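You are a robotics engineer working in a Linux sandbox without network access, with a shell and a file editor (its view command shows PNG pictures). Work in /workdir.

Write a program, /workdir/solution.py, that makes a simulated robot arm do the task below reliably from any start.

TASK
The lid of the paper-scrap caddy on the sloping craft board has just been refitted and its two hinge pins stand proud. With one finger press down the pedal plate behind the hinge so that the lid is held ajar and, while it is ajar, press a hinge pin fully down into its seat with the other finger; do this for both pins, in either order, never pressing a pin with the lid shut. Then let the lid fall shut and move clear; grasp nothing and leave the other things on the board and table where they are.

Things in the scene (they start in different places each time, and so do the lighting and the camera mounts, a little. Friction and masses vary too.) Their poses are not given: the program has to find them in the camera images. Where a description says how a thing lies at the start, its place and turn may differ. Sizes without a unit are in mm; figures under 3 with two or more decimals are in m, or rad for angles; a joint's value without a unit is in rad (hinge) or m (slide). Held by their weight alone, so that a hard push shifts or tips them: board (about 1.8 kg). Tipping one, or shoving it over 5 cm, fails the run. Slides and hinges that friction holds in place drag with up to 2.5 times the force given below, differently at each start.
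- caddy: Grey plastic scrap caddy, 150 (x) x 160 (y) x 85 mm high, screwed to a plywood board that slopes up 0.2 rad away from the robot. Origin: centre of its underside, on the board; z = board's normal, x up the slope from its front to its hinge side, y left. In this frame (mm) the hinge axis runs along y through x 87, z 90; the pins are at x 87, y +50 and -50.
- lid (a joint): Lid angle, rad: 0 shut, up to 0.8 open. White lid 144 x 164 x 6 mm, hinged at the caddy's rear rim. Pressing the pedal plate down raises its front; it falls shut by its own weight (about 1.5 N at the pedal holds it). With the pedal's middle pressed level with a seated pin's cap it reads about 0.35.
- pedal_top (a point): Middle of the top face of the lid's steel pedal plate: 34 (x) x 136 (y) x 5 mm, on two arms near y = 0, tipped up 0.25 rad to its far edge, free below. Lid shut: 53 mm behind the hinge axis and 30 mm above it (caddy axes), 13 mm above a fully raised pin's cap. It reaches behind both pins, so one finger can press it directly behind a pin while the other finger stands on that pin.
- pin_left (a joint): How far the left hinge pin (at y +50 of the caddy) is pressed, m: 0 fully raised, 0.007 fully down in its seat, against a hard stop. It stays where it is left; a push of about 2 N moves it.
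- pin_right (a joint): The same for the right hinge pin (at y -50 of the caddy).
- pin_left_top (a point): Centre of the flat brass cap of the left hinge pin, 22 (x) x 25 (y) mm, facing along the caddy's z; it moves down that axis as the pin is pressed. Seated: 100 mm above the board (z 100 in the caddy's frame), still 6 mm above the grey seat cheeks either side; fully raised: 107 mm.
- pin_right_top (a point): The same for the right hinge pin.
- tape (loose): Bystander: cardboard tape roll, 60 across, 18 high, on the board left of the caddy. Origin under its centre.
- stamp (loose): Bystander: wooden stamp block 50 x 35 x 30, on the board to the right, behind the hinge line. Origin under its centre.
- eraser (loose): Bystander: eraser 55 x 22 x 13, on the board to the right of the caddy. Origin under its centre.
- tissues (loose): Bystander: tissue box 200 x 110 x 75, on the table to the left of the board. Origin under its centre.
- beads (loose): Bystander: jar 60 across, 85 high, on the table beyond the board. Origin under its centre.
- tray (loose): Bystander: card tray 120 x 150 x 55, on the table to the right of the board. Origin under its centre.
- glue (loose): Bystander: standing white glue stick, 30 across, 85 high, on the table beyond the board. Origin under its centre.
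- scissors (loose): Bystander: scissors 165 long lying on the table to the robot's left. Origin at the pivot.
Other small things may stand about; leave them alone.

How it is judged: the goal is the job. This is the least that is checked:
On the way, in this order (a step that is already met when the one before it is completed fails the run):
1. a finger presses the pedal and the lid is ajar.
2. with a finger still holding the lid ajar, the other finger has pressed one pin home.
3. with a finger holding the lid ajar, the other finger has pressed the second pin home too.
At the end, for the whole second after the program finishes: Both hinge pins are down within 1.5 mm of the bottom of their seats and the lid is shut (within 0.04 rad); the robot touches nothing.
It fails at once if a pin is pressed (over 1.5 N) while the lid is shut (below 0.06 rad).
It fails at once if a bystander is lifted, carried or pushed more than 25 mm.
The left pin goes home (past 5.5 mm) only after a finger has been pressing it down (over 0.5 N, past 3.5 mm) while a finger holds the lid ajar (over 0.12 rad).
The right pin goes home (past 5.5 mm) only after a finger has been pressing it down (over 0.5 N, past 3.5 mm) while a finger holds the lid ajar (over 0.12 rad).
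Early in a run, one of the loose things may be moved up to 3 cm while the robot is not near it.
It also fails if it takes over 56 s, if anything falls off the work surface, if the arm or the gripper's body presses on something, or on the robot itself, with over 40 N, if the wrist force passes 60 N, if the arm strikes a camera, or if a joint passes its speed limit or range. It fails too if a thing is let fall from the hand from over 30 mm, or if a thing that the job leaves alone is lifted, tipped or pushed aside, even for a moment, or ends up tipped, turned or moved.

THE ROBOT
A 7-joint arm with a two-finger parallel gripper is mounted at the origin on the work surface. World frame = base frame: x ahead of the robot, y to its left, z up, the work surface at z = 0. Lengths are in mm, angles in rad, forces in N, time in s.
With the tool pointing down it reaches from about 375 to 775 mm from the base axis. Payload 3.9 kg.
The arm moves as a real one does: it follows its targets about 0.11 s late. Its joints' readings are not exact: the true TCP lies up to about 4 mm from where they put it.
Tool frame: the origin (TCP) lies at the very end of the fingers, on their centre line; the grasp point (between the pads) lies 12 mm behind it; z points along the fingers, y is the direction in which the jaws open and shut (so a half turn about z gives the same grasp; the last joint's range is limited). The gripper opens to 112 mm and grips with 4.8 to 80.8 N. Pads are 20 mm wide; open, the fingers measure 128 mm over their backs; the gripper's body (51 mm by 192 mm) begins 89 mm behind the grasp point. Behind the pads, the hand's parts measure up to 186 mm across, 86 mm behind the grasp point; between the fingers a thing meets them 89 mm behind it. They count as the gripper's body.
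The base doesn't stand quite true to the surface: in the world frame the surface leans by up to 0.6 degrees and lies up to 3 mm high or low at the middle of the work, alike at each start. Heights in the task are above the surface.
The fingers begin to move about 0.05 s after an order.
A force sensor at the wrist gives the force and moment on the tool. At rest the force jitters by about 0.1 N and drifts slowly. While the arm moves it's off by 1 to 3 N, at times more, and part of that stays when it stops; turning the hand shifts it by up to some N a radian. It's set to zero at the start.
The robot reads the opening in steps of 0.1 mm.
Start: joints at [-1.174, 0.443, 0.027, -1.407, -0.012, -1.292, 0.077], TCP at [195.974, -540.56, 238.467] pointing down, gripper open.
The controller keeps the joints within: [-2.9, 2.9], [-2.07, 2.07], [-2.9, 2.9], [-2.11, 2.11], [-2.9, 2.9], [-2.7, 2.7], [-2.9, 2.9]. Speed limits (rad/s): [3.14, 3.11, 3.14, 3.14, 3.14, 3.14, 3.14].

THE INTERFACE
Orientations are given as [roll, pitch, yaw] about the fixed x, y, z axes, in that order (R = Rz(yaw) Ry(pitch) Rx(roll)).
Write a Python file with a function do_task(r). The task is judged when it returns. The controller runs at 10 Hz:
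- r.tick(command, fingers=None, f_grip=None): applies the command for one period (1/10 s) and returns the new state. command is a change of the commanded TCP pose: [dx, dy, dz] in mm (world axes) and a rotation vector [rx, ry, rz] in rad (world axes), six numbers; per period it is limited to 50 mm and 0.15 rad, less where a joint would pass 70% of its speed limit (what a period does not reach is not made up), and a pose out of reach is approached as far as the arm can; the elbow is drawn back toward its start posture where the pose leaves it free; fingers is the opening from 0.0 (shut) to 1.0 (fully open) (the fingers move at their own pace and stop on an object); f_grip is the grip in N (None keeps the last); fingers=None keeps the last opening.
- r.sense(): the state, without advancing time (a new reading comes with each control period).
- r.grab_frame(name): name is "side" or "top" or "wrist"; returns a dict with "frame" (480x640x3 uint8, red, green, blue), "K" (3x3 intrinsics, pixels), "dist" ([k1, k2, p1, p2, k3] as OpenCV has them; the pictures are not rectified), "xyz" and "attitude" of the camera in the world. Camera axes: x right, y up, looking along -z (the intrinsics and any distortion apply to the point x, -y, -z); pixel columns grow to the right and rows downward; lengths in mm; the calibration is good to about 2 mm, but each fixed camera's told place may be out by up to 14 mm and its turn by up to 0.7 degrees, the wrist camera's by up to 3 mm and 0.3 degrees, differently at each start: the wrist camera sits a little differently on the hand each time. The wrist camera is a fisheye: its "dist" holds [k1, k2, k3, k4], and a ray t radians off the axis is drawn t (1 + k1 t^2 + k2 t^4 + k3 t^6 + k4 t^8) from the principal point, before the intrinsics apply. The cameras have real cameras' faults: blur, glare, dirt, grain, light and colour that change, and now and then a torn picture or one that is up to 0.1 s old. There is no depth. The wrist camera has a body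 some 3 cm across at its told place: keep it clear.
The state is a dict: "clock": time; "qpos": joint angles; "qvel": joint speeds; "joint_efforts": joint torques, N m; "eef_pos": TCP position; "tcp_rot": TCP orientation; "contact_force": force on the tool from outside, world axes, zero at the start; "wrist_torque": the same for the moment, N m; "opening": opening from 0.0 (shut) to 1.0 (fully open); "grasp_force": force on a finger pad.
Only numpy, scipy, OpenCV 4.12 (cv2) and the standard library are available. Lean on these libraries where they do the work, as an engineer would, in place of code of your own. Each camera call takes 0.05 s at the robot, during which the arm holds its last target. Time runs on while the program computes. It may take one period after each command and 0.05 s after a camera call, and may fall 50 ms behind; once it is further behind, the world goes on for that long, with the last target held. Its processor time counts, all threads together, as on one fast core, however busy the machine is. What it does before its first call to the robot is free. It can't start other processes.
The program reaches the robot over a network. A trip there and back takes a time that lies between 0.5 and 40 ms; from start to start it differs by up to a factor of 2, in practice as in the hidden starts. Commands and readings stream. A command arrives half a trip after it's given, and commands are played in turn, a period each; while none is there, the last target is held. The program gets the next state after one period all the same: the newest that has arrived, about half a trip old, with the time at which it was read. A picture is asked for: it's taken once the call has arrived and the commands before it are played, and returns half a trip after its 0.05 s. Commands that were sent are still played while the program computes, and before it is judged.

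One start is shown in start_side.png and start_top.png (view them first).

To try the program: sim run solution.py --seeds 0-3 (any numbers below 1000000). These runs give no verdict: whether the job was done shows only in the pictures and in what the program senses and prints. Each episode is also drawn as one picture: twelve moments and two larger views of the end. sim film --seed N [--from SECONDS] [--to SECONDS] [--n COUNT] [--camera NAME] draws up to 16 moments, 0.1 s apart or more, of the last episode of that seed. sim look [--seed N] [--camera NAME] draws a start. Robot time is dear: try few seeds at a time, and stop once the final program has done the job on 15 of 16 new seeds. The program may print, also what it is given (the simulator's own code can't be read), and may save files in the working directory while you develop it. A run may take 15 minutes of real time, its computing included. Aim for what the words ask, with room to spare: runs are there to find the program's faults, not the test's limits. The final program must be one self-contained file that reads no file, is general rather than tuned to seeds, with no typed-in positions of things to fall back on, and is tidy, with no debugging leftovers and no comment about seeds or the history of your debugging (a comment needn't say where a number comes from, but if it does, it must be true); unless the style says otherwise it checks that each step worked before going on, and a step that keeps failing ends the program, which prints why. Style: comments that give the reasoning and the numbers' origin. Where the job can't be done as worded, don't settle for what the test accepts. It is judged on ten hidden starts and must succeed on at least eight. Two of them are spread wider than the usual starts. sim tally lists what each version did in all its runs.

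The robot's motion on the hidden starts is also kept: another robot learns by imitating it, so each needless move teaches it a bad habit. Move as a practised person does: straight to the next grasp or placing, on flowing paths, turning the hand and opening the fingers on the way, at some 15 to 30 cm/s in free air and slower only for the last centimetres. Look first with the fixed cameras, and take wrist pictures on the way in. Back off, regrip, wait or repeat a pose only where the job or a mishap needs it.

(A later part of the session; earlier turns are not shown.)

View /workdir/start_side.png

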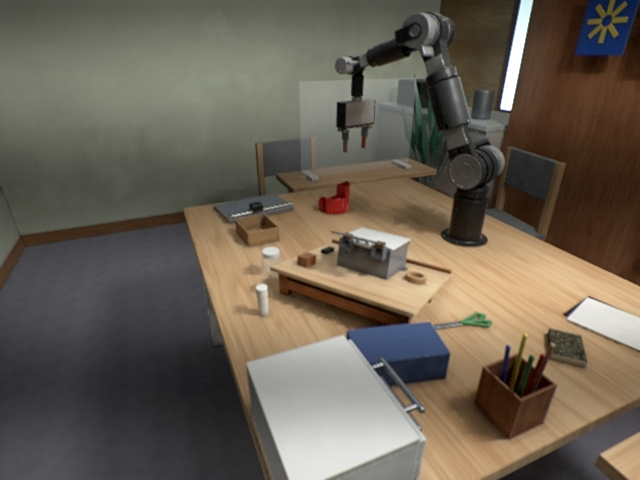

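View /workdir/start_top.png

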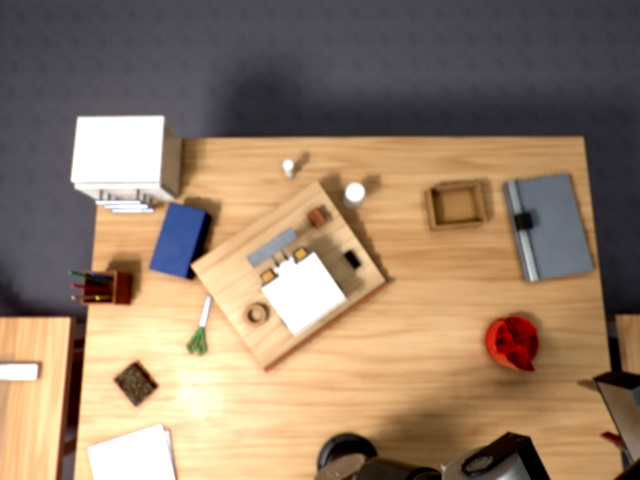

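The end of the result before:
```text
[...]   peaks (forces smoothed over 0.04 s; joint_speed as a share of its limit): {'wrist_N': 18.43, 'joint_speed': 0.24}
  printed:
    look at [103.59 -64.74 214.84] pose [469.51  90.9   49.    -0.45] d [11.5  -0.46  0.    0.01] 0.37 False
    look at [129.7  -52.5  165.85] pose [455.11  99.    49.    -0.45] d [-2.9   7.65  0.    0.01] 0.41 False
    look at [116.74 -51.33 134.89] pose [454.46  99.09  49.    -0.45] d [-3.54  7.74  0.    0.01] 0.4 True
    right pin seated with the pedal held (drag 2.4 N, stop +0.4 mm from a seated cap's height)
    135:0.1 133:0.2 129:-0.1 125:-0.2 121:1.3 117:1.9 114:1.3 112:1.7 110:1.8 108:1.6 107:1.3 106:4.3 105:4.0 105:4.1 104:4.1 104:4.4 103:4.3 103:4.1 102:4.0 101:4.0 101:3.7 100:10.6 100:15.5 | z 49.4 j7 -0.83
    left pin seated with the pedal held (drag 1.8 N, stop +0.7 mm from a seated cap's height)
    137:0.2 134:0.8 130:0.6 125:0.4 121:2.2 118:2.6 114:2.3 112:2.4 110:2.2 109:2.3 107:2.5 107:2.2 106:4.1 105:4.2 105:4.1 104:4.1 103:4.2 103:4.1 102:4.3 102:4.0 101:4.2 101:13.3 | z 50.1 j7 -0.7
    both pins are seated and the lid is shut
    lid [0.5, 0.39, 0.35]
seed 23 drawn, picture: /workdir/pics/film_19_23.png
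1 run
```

```bash
cd /workdir; sed -n 1,40p solution.py; sed -n '/^def locate_roughly/,$p' solution.py
```

```bash
cd /workdir; sim run solution.py --seeds 1000-1007
```

```text
"""Seat both hinge pins of the scrap caddy while its pedal holds the lid ajar.

The jaws are set along the caddy's x axis, as far apart as a pin and the pedal,
and the hand comes down along the board's normal.  The pedal stands 13 mm above
a raised pin, so one straight stroke first opens the lid and then seats the pin.

The caddy is found by matching a wire model of it to the edges in the pictures:
roughly with the fixed cameras, then finely with the wrist camera on the way in.
Lengths are in mm.  A caddy pose is [x, y, z, yaw] of its origin in the world.
"""
import cv2
import numpy as np
from scipy import ndimage
from scipy.interpolate import BPoly
from scipy.spatial.transform import Rotation

cv2.setNumThreads(1)    # all threads' time is charged, so more of them gain nothing

# ---- The caddy, in its own frame (from the task's description unless noted) ----
SLOPE = 0.2
HINGE = np.array([87.0, 0.0, 90.0])
PEDAL = np.array([140.0, 0.0, 120.0])   # 53 behind and 30 above the hinge
PIN_Y = {"right": -50.0, "left": 50.0}
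SEATED_Z, RAISED_Z = 100.0, 107.0
BOARD_HEIGHT = 49.0     # how thick the board's stand makes it under the caddy; measured by touch

# ---- The hand ----
FINGER = 8.0            # thickness: (128 over the backs - 112 opening) / 2
# The pedal spans x 123..156 with the lid shut and 130..164 with it ajar;
# a finger in the middle of the overlap has 10 mm to spare on either side.
PEDAL_FINGER_X = 143.5
PRESS_X = (HINGE[0] + PEDAL_FINGER_X) / 2
OPENING = (PEDAL_FINGER_X - HINGE[0] - FINGER) / 112.0
DT = 0.1


class Failure(Exception):
    """A step that did not work and is not worth trying again."""


def locate_roughly(top, side):
    """Search the arm's whole reach ahead with both fixed cameras; gives a pose and a score."""
    cell = 12.5
    xs, ys, yaws = span(175, cell), span(275, cell), span(1.12, 0.08)
    centre = np.array([480.0, 0.0, BOARD_HEIGHT])   # puts the pins in the middle of the reach
    shifts = grid(xs, ys, [0.0])
    sparse = [part[::2] for part in CADDY_ON_BOARD]

    def scores(view):
        poses = [np.r_[centre, yaw] for yaw in yaws]
        found = [view.match(view.visible(sparse, p), p, shifts, 2.0) for p in poses]
        return np.reshape(found, (len(yaws), len(xs), len(ys)))

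    # The side camera looks along the table, so its stated error (14 mm, 0.7 degrees) can move
    # its answer by some 50 mm.  It votes for every pose that near, more weakly with distance.
    cells_away = grid(span(1, 1), span(4, 1), span(4, 1))
    penalty = (cells_away ** 2 @ [0.02, 0.003, 0.003]).reshape(3, 9, 9)
    total = scores(top) + ndimage.grey_dilation(scores(side), structure=-penalty)
    i, j, k = np.unravel_index(total.argmax(), total.shape)
    pose = np.r_[centre + [xs[j], ys[k], 0.0], yaws[i]]

    # The top camera gives the better place, unless glare has left it next to nothing to see.
    polish = ((6, 2), (0, 1), (0.03, 0.015), 0)
    by_top, top_score = top.refine(CADDY_ON_BOARD, pose, [((12, 4), (0, 1), (0.06, 0.03), 1.0), polish])
    by_side, side_score = side.refine(CADDY_ON_BOARD, pose, [((55, 5), (0, 1), (0.09, 0.03), 1.0), polish])
    return by_top if top_score > 0.2 else by_side, max(top_score, side_score)


# The wrist search first covers the fixed cameras' error, then closes in to half a pixel.
WIDE_SEARCH = [((56, 4), (0, 1), (0.06, 0.03), 2.0)]
FINE_SEARCH = [((8, 2), (6, 3), (0.03, 0.015), 1.0), ((2, 0.5), (3, 1), (0.012, 0.004), 1.0)]
# Least scores that count as having seen the caddy: about two thirds of what it scores in
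# poor pictures (0.54 with the fixed cameras, 0.26 with the wrist camera).
ROUGH_SCORE, WRIST_SCORE = 0.35, 0.17


# =============================== Moving ===============================

HOVER_Z = 135.0         # 11 mm above the shut pedal's highest edge
PEDAL_TOUCH_Z = 122.0   # the shut pedal's height under the far edge of the finger
STOP_FORCE = 11.0       # the stiffest pin (2.5 x 2 N) and the pedal (1.5 N) take well under this
TRIES = 3


def over(pin, z):
    """Where the TCP is, in the caddy's frame, with one finger over a pin and one over the pedal."""
    return np.array([PRESS_X, PIN_Y[pin], z])


def flowing_path(controls, top_speed, end_speed, speed_up=700.0, slow_down=400.0):
    """One point per control period along a Bezier curve, with bounded changes of speed."""
    curve = BPoly(np.array(controls, float)[:, None, :], [0, 1])(np.linspace(0, 1, 400))
    gaps = np.linalg.norm(np.diff(curve, axis=0), axis=1)
    length = np.cumsum(gaps)
    middle = length - gaps / 2
    speed = np.minimum(np.sqrt(2 * speed_up * middle),
                       np.sqrt(end_speed ** 2 + 2 * slow_down * (length[-1] - middle)))
    clock = np.r_[0.0, np.cumsum(gaps / np.minimum(speed, top_speed))]
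    ticks = np.linspace(0, clock[-1], int(np.ceil(clock[-1] / DT)) + 1)[1:]
    return np.column_stack([np.interp(ticks, clock, axis) for axis in curve.T])


class Job:
    """Moves are planned in the caddy's frame, so a better look at it bends the move under way."""

    def __init__(self, robot):
        self.robot = robot
        self.rough = self.find_caddy()
        self.pose = self.rough.copy()       # the best knowledge of the caddy's pose
        self.steered = self.rough.copy()    # follows it smoothly, and is what the hand goes by
        self.sighting = None                # the latest wrist fit
        self.confirmed = False              # whether that fit agrees with the one before it
        self.state = robot.sense()
        self.position = np.array(self.state["eef_pos"], float)              # as commanded
        self.rotation = Rotation.from_euler("xyz", self.state["tcp_rot"])   # as commanded
        self.local = to_caddy(self.pose, self.position)
        self.hand_in_caddy = self.choose_hand_turn()

    def find_caddy(self):
        for _ in range(TRIES):
            top, side = (View(self.robot.grab_frame(name)) for name in ("top", "side"))
            pose, score = locate_roughly(top, side)
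            if score >= ROUGH_SCORE:
                return pose
        raise Failure(f"the fixed cameras do not show the caddy (score {score:.2f})")

    def choose_hand_turn(self):
        """Jaws along the caddy's x: the shorter turn, unless the last joint lacks room for it."""
        camera_right = Rotation.from_matrix([[0, -1, 0], [-1, 0, 0], [0, 0, -1]])
        x, y, _ = to_world(self.pose, over("left", SEATED_Z))
        # With the hand near vertical, the last joint takes up the base's swing less the hand's turn.
        base_swing = np.arctan2(y, x) - np.arctan2(self.position[1], self.position[0])
        hand_turn = self.pose[3] - np.pi / 2 - self.state["tcp_rot"][2]
        if self.state["qpos"][6] + base_swing - hand_turn < 2.65:   # its limit is 2.9
            return camera_right
        return camera_right * Rotation.from_rotvec([0, 0, np.pi])

    def step(self, local, turn_share=1.0):
        """One period towards a point of the caddy's frame, doing a share of the turn still due."""
        self.steered += 0.45 * (self.pose - self.steered)
        position = to_world(self.steered, local)
        upright = Rotation.from_matrix(caddy_axes(self.steered[3])) * self.hand_in_caddy
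        turn = (upright * self.rotation.inv()).as_rotvec() * turn_share
        turn *= min(1.0, 0.14 / (np.linalg.norm(turn) + 1e-9))      # the controller allows 0.15
        self.state = self.robot.tick([*(position - self.position), *turn], fingers=OPENING)
        self.position, self.local = position, np.array(local)
        self.rotation = Rotation.from_rotvec(turn) * self.rotation

    def follow(self, path):
        for point in path:
            self.step(point)

    def height(self):
        return to_caddy(self.pose, self.state["eef_pos"])[2]

    def push(self):
        """Force on the fingers along the board's normal."""
        return np.dot(self.state["contact_force"], caddy_axes(self.pose[3])[:, 2])

    def wrist_view(self):
        shot = self.robot.grab_frame("wrist")
        state = self.robot.sense()
        return View(shot, (state["eef_pos"], Rotation.from_euler("xyz", state["tcp_rot"]).as_matrix()))

    def look(self, pin):
        """Refit the caddy.  Each fit starts afresh, so that two which agree are real evidence."""
        pose, score = self.wrist_view().refine(CADDY, self.rough, WIDE_SEARCH + FINE_SEARCH)
        self.confirmed = False
        if score < WRIST_SCORE:
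            return
        # One picture judges distance poorly (worse if it is late, with the hand coming down),
        # so only the place across the board is taken from it; the board's height is known.
        normal = caddy_axes(pose[3])[:, 2]
        pose[:3] += normal * (BOARD_HEIGHT - pose[2]) / normal[2]
        if self.sighting is not None:
            spot = over(pin, SEATED_Z)
            apart = to_caddy(self.sighting, to_world(pose, spot)) - spot
            # An 8 mm finger on a 22 mm cap has 7 mm to spare; allow half of that.
            self.confirmed = np.hypot(*apart[:2]) < 3.5 and abs(pose[3] - self.sighting[3]) < 0.04
        self.pose, self.sighting = pose.copy(), pose

    def make_sure(self, pin):
        """A picture can be torn or late; if two have not agreed yet, look again from the hover."""
        for _ in range(2 * TRIES):
            if self.confirmed:
                return
            self.follow([over(pin, HOVER_Z)] * 2)
            self.look(pin)
        if not self.confirmed:
            raise Failure("the wrist pictures do not agree on where the caddy is")

    def approach(self, pin):
        """One arc from the start to the hover, coming down along the board's normal."""
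        # The hand's body hides the caddy until the hand is nearly over it, so the arc
        # stays high enough for two pictures on the way down.
        corner, hover = over(pin, 250.0), over(pin, HOVER_Z)
        controls = [self.local, (self.local + corner) / 2, corner, corner, over(pin, 200.0), hover]
        path = flowing_path(controls, top_speed=280.0, end_speed=40.0, slow_down=170.0)
        to_go = np.linalg.norm(path - hover, axis=1)
        looks = [np.argmax(to_go < distance) for distance in (75.0, 35.0)]
        # The hand turns gently and has finished by the first picture.
        turned = np.sin(np.linspace(0, np.pi / 2, looks[0] + 1)) ** 2
        shares = np.diff(turned) / (1 - turned[:-1])
        for i, point in enumerate(path):
            self.step(point, shares[i] if i < len(shares) else 1.0)
            if i in looks:
                self.look(pin)

    def stroke(self, pin):
        """Come down on pedal and pin until the pin's hard stop; gives what was wrong, or None."""
        z, heights, forces = HOVER_Z, np.array([HOVER_Z]), np.array([self.push()])
        felt = np.zeros(1)
        while felt[-1] < STOP_FORCE:
            # The stop is about 11 N/mm stiff and the arm runs on for some 0.2 s,
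            # so the stroke eases from 40 mm/s to 6 mm/s before it gets there.
            z -= np.clip(0.22 * (z - SEATED_Z - 3.0), 0.6, 4.0)
            self.step(over(pin, z))
            heights, forces = np.append(heights, self.height()), np.append(forces, self.push())
            # The sensor's zero wanders, so it is taken anew while the fingers are still free.
            felt = forces - np.median(forces[heights > PEDAL_TOUCH_Z + 4.0])
            # The pedal (about 1.5 N) must push back before the other finger gets to the pin.
            if heights[-1] < RAISED_Z + 7.0 and felt[heights < PEDAL_TOUCH_Z].max() < 0.6:
                return "the pedal was not felt"
            if z < SEATED_Z - 10.0:
                return "no hard stop was felt"

        # Either of two signs shows that the stop was the pin's.  The pin's drag (2 N or more)
        # set in over the last 7 mm; or the stop is nearer a seated cap's height than that of
        # the cheeks (6 mm lower) or of a raised cap (7 mm higher).
        stop = heights[-1]
        above = heights - stop
        on_pin, on_pedal = felt[(above > 1.5) & (above < 5.5)], felt[(above > 9) & (above < 18)]
        drag = np.median(on_pin) - np.median(on_pedal) if len(on_pin) and len(on_pedal) else 0.0
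        found = f"drag {drag:.1f} N, stop {stop - SEATED_Z:+.1f} mm from a seated cap's height"
        if drag < 1.0 and abs(stop - SEATED_Z) > 3.0:
            return f"the stop was not the pin's ({found})"
        # The stop gives the height exactly as this arm reads it: keep it for the next stroke.
        self.pose[:3] += (stop - SEATED_Z) * caddy_axes(self.pose[3])[:, 2]
        print(f"{pin} pin seated with the pedal held ({found})")
        return None

    def seat(self, pin):
        for _ in range(TRIES):
            self.make_sure(pin)
            fault = self.stroke(pin)
            if fault is None:
                return
            print(f"{pin} pin: {fault}")
            self.rise(HOVER_Z)
            self.confirmed = False
        raise Failure(f"the {pin} pin could not be seated: {fault}")

    def hop(self, pin):
        """Up off one pin and over to the other; the fingers leave the pedal before they cross."""
        controls = [self.local, self.local + [0, 0, 55], over(pin, 175.0), over(pin, HOVER_Z)]
        self.follow(flowing_path(controls, top_speed=170.0, end_speed=40.0, speed_up=400.0))

    def rise(self, z):
        """Straight up the normal, starting gently so that the lid rides down on the finger."""
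        controls = [self.local, [*self.local[:2], z]]
        self.follow(flowing_path(controls, top_speed=180.0, end_speed=0.0, speed_up=300.0))

    def check_lid_shut(self):
        """The shut lid must fit the wrist picture better than one that hangs ajar."""
        models = [sample_edges(lid_edges(angle)) for angle in (0.0, 0.15, 0.3)]
        for _ in range(TRIES):
            view = self.wrist_view()
            scores = [view.refine(model, self.pose, FINE_SEARCH)[1] for model in models]
            if np.argmax(scores) == 0 and scores[0] >= WRIST_SCORE:
                return
            self.follow([self.local] * 3)
        raise Failure("the lid is not seen to be shut")


def do_task(r):
    try:
        job = Job(r)
        job.approach("right")   # the nearer one: the arm starts out on the right
        job.seat("right")
        job.hop("left")
        job.seat("left")
        job.rise(200.0)         # well clear, and the wrist camera sees the whole lid from there
        job.check_lid_shut()
        print("both pins are seated and the lid is shut")
    except Failure as failure:
        print(f"stopped: {failure}")
```

```text
seed 1000: ran (11.74 s, 0.2 s of it while the program computed)
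  peaks (forces smoothed over 0.04 s; joint_speed as a share of its limit): {'wrist_N': 16.39, 'joint_speed': 0.26}
  printed:
    right pin seated with the pedal held (drag 2.0 N, stop -0.4 mm from a seated cap's height)
    left pin seated with the pedal held (drag 2.4 N, stop +0.7 mm from a seated cap's height)
    both pins are seated and the lid is shut
seed 1001: ran (12.04 s, 0.16 s of it while the program computed)
  peaks (forces smoothed over 0.04 s; joint_speed as a share of its limit): {'wrist_N': 14.82, 'joint_speed': 0.14}
  printed:
    right pin seated with the pedal held (drag 3.2 N, stop -0.5 mm from a seated cap's height)
    left pin seated with the pedal held (drag 3.4 N, stop +0.4 mm from a seated cap's height)
    both pins are seated and the lid is shut
seed 1002: ran (11.82 s, 0.05 s of it while the program computed)
  peaks (forces smoothed over 0.04 s; joint_speed as a share of its limit): {'wrist_N': 17.5, 'joint_speed': 0.21}
  printed:
    right pin seated with the pedal held (drag 2.8 N, stop -0.2 mm from a seated cap's height)
    left pin seated with the pedal held (drag 4.3 N, stop +0.7 mm from a seated cap's height)
    both pins are seated and the lid is shut
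seed 1003: ran (11.93 s, 0.24 s of it while the program computed)
  peaks (forces smoothed over 0.04 s; joint_speed as a share of its limit): {'wrist_N': 14.81, 'joint_speed': 0.16}
  printed:
    right pin seated with the pedal held (drag 4.4 N, stop -0.2 mm from a seated cap's height)
    left pin seated with the pedal held (drag 3.9 N, stop +0.5 mm from a seated cap's height)
    both pins are seated and the lid is shut
seed 1004: ran (11.59 s, 0.26 s of it while the program computed)
  peaks (forces smoothed over 0.04 s; joint_speed as a share of its limit): {'wrist_N': 16.38, 'joint_speed': 0.3}
  printed:
    right pin seated with the pedal held (drag 2.0 N, stop -0.6 mm from a seated cap's height)
    left pin seated with the pedal held (drag 4.5 N, stop +0.6 mm from a seated cap's height)
    both pins are seated and the lid is shut
seed 1005: ran (12.03 s, 0.31 s of it while the program computed)
  peaks (forces smoothed over 0.04 s; joint_speed as a share of its limit): {'wrist_N': 15.35, 'joint_speed': 0.35}
  printed:
    right pin seated with the pedal held (drag 1.9 N, stop +0.1 mm from a seated cap's height)
    left pin seated with the pedal held (drag 2.7 N, stop +0.8 mm from a seated cap's height)
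    both pins are seated and the lid is shut
seed 1006: ran (11.63 s, 0.13 s of it while the program computed)
  peaks (forces smoothed over 0.04 s; joint_speed as a share of its limit): {'wrist_N': 15.77, 'joint_speed': 0.38}
  printed:
    right pin seated with the pedal held (drag 3.8 N, stop +0.1 mm from a seated cap's height)
    left pin seated with the pedal held (drag 2.5 N, stop +0.7 mm from a seated cap's height)
    both pins are seated and the lid is shut
seed 1007: ran (11.62 s, 0.16 s of it while the program computed)
  peaks (forces smoothed over 0.04 s; joint_speed as a share of its limit): {'wrist_N': 17.04, 'joint_speed': 0.33}
  printed:
    right pin seated with the pedal held (drag 2.3 N, stop +0.1 mm from a seated cap's height)
    left pin seated with the pedal held (drag 1.8 N, stop +0.9 mm from a seated cap's height)
    both pins are seated and the lid is shut
seed 1000 drawn, picture: /workdir/pics/film_27_1000.png
seed 1001 drawn, picture: /workdir/pics/film_27_1001.png
seed 1002 drawn, picture: /workdir/pics/film_27_1002.png
seed 1003 drawn, picture: /workdir/pics/film_27_1003.png
seed 1004 drawn, picture: /workdir/pics/film_27_1004.png
seed 1005 drawn, picture: /workdir/pics/film_27_1005.png
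seed 1006 drawn, picture: /workdir/pics/film_27_1006.png
seed 1007 drawn, picture: /workdir/pics/film_27_1007.png
8 run
```

```bash
cd /workdir; sim run solution.py --seeds 1008-1015 | grep -v drawn; sim film --seed 1005 --from 4.6 --to 11.2 --n 16 --camera wrist; sim tally; python3 - <<'E'
import cv2,numpy as np,glob
fs=sorted(glob.glob('pics/film_*_10[01]?.png'),key=lambda f:f[-8:]);print(fs)
T=[cv2.resize(cv2.imread(f)[675+130:675+290,200:440],None,fx=2,fy=2,interpolation=cv2.INTER_CUBIC) for f in fs if cv2.imread(f).shape[:2]==(1125,1200)][:16]
cv2.imwrite('m.png',np.vstack([np.hstack(T[i:i+4]) for i in range(0,16,4)]))
E
```

View /workdir/m.png

```text
seed 1008: ran (12.17 s, 0.22 s of it while the program computed)
  peaks (forces smoothed over 0.04 s; joint_speed as a share of its limit): {'wrist_N': 14.81, 'joint_speed': 0.24}
  printed:
    right pin seated with the pedal held (drag 3.3 N, stop +0.7 mm from a seated cap's height)
    left pin seated with the pedal held (drag 3.4 N, stop +0.4 mm from a seated cap's height)
    both pins are seated and the lid is shut
seed 1009: ran (11.7 s, 0.2 s of it while the program computed)
  peaks (forces smoothed over 0.04 s; joint_speed as a share of its limit): {'wrist_N': 15.85, 'joint_speed': 0.46}
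  printed:
    right pin seated with the pedal held (drag 3.8 N, stop -0.2 mm from a seated cap's height)
    left pin seated with the pedal held (drag 4.3 N, stop +0.7 mm from a seated cap's height)
    both pins are seated and the lid is shut
seed 1010: ran (12.37 s, 0.18 s of it while the program computed)
  peaks (forces smoothed over 0.04 s; joint_speed as a share of its limit): {'wrist_N': 15.13, 'joint_speed': 0.15}
  printed:
    right pin seated with the pedal held (drag 2.8 N, stop +0.4 mm from a seated cap's height)
    left pin seated with the pedal held (drag 4.5 N, stop +0.3 mm from a seated cap's height)
    both pins are seated and the lid is shut
seed 1011: ran (12.05 s, 0.25 s of it while the program computed)
  peaks (forces smoothed over 0.04 s; joint_speed as a share of its limit): {'wrist_N': 16.89, 'joint_speed': 0.4}
  printed:
    right pin seated with the pedal held (drag 3.2 N, stop +0.2 mm from a seated cap's height)
    left pin seated with the pedal held (drag 3.5 N, stop +0.6 mm from a seated cap's height)
    both pins are seated and the lid is shut
seed 1012: ran (11.93 s, 0.29 s of it while the program computed)
  peaks (forces smoothed over 0.04 s; joint_speed as a share of its limit): {'wrist_N': 16.61, 'joint_speed': 0.24}
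  printed:
    right pin seated with the pedal held (drag 4.6 N, stop +0.5 mm from a seated cap's height)
    left pin seated with the pedal held (drag 3.8 N, stop +0.4 mm from a seated cap's height)
    both pins are seated and the lid is shut
seed 1013: ran (11.72 s, 0.07 s of it while the program computed)
  peaks (forces smoothed over 0.04 s; joint_speed as a share of its limit): {'wrist_N': 17.54, 'joint_speed': 0.2}
  printed:
    right pin seated with the pedal held (drag 4.4 N, stop +0.4 mm from a seated cap's height)
    left pin seated with the pedal held (drag 2.6 N, stop +0.6 mm from a seated cap's height)
    both pins are seated and the lid is shut
seed 1014: ran (12.31 s, 0.08 s of it while the program computed)
  peaks (forces smoothed over 0.04 s; joint_speed as a share of its limit): {'wrist_N': 17.3, 'joint_speed': 0.17}
  printed:
    right pin seated with the pedal held (drag 2.5 N, stop +0.5 mm from a seated cap's height)
    left pin seated with the pedal held (drag 2.9 N, stop +0.2 mm from a seated cap's height)
    both pins are seated and the lid is shut
seed 1015: ran (11.6 s, 0.06 s of it while the program computed)
  peaks (forces smoothed over 0.04 s; joint_speed as a share of its limit): {'wrist_N': 14.71, 'joint_speed': 0.44}
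  printed:
    right pin seated with the pedal held (drag 3.7 N, stop -0.6 mm from a seated cap's height)
    left pin seated with the pedal held (drag 2.0 N, stop +0.8 mm from a seated cap's height)
    both pins are seated and the lid is shut
8 run
picture: /workdir/pics/part_0_1005.png
version 1, probe.py: 1 runs, on seeds 7; peak wrist force 1 N, highest fall 0 mm, largest shift of a thing to be left alone 0 mm
version 2, probe2.py: 12 runs, on seeds 0-1,4-5,9-11,13,18,20,22-23; peak wrist force 0 N, highest fall 0 mm, largest shift of a thing to be left alone 0 mm
version 3, probe3b.py: 1 runs, on seeds 0; peak wrist force 31 N, highest fall 0 mm, largest shift of a thing to be left alone 0 mm
version 4, dbg.py: 4 runs, on seeds 4,9,11,18; peak wrist force 19 N, highest fall 0 mm, largest shift of a thing to be left alone 0 mm
version 5, dbg.py: 1 runs, on seeds 23; peak wrist force 18 N, highest fall 0 mm, largest shift of a thing to be left alone 0 mm
version 6, solution.py as it stands: 16 runs, on seeds 1000-1015; peak wrist force 18 N, highest fall 0 mm, largest shift of a thing to be left alone 0 mm
['pics/film_27_1000.png', 'pics/film_27_1001.png', 'pics/film_27_1002.png', 'pics/film_27_1003.png', 'pics/film_27_1004.png', 'pics/film_27_1005.png', 'pics/film_27_1006.png', 'pics/film_27_1007.png', 'pics/film_35_1008.png', 'pics/film_35_1009.png', 'pics/film_35_1010.png', 'pics/film_35_1011.png', 'pics/film_35_1012.png', 'pics/film_35_1013.png', 'pics/film_35_1014.png', 'pics/film_35_1015.png']
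```

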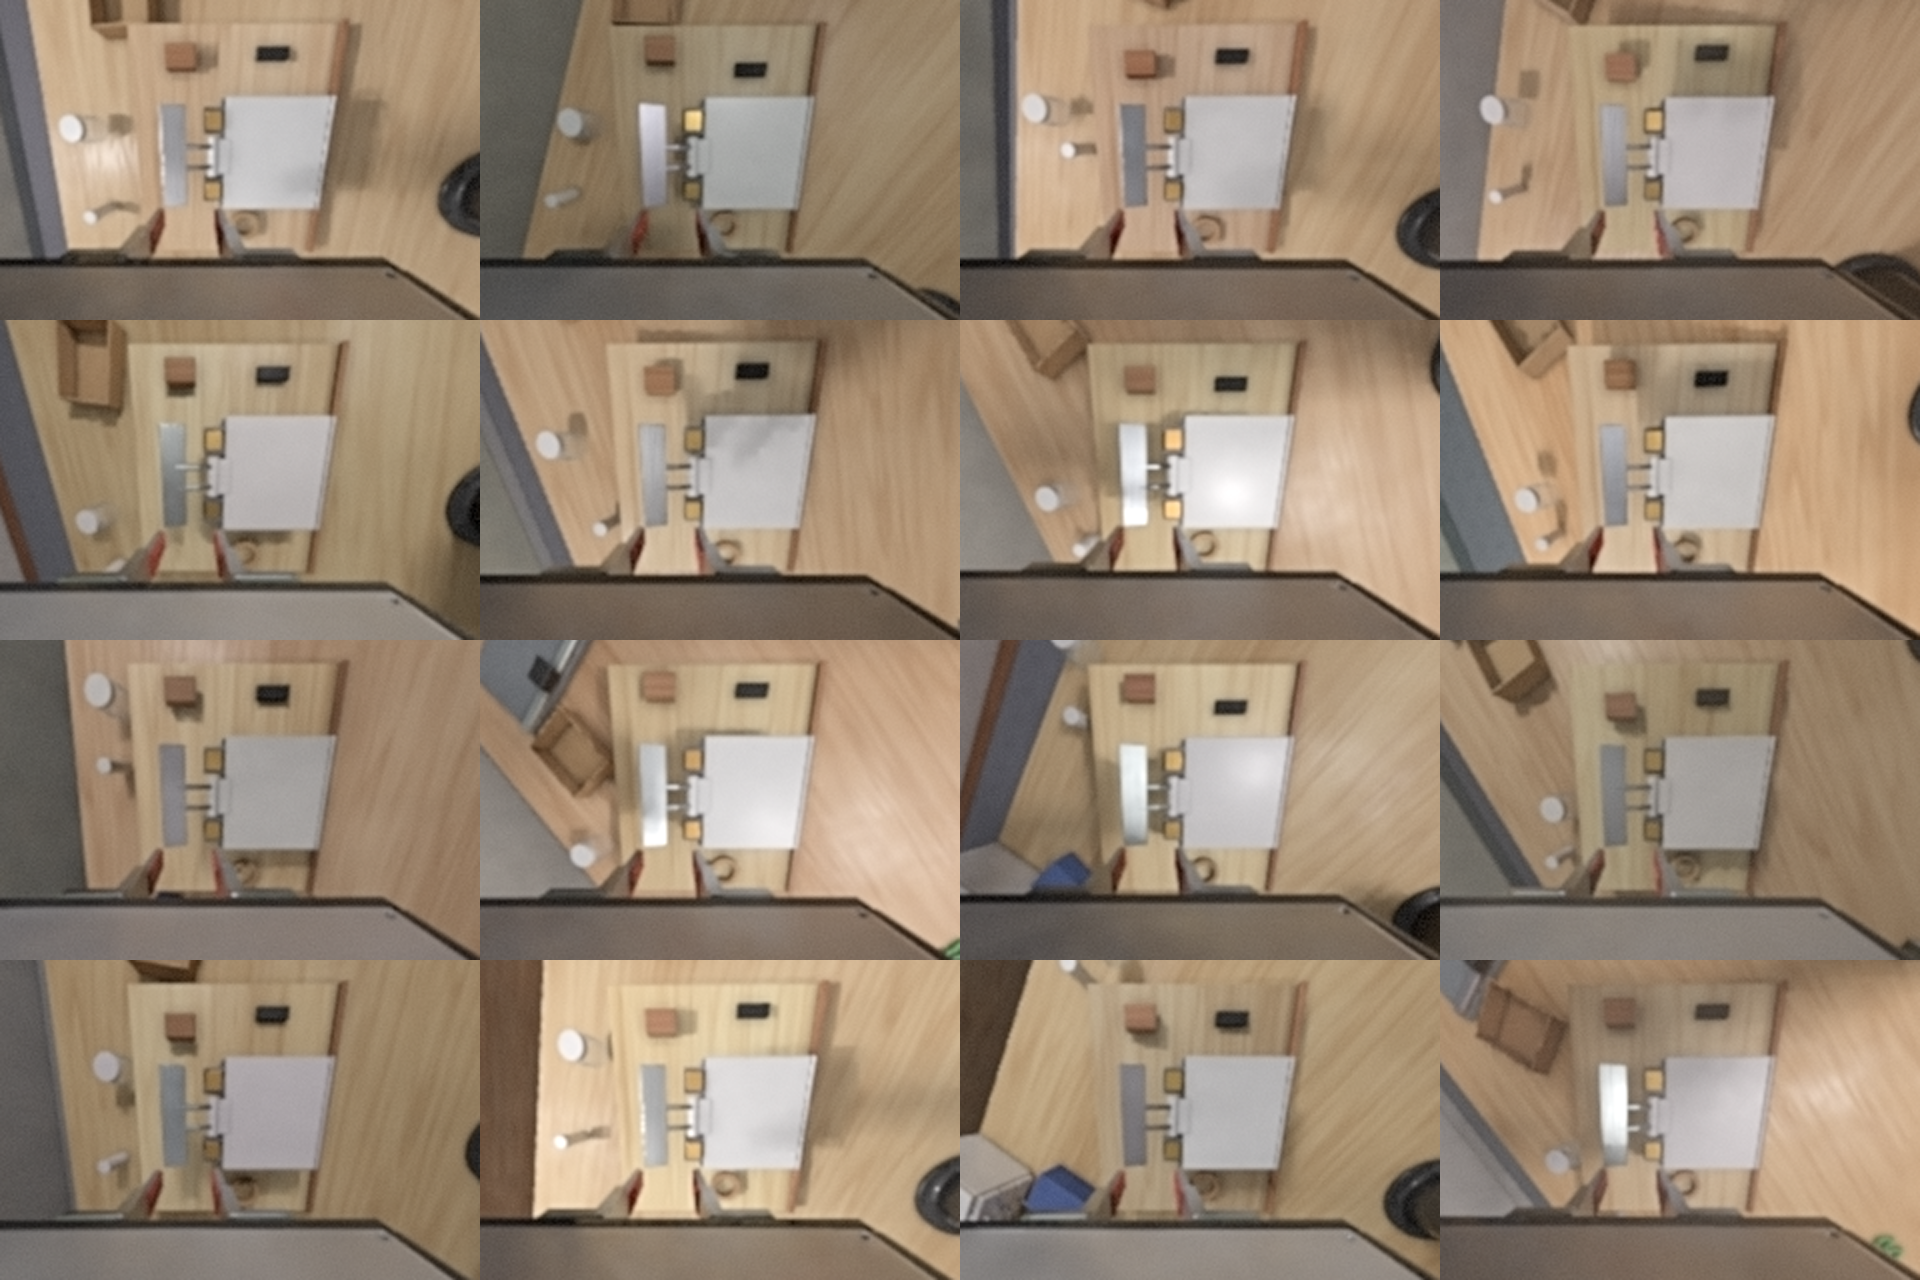

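View /workdir/pics/part_0_1005.png

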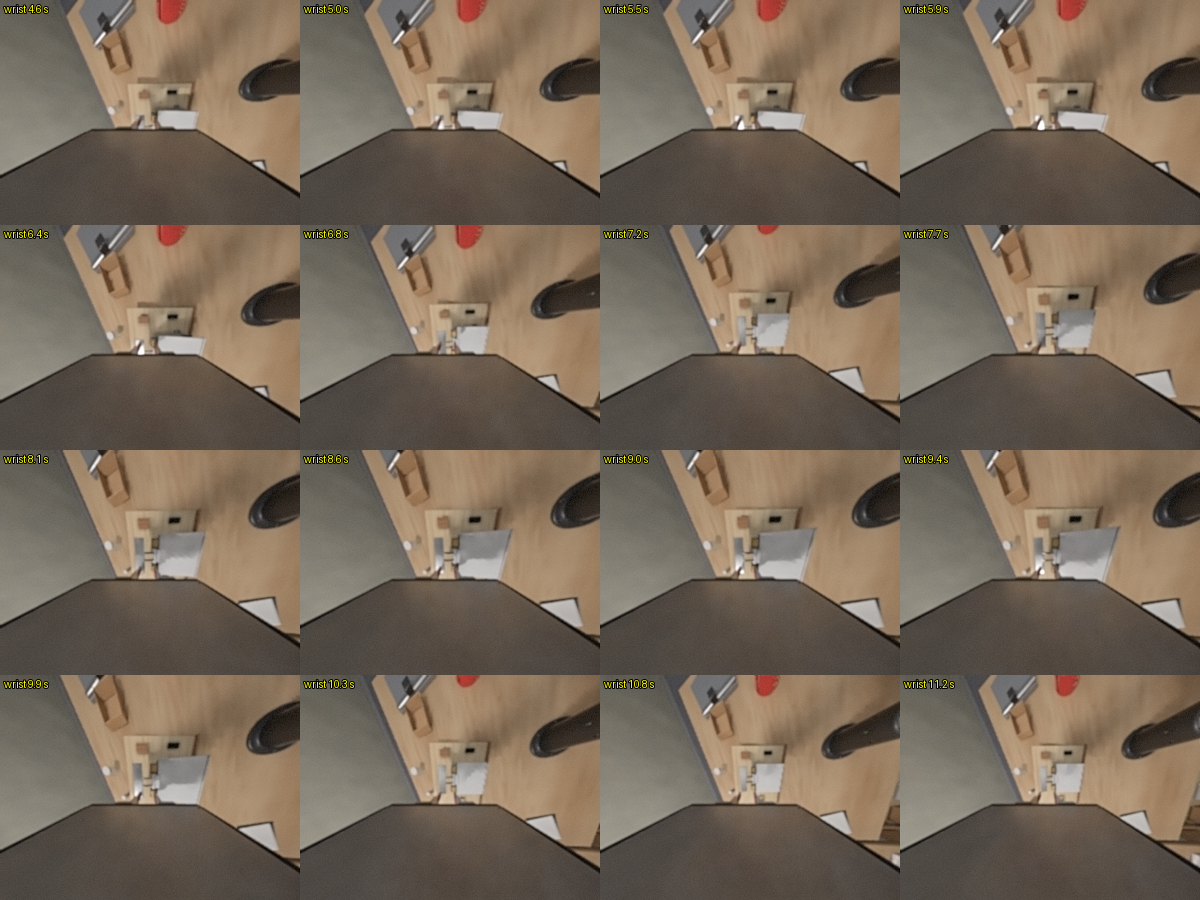

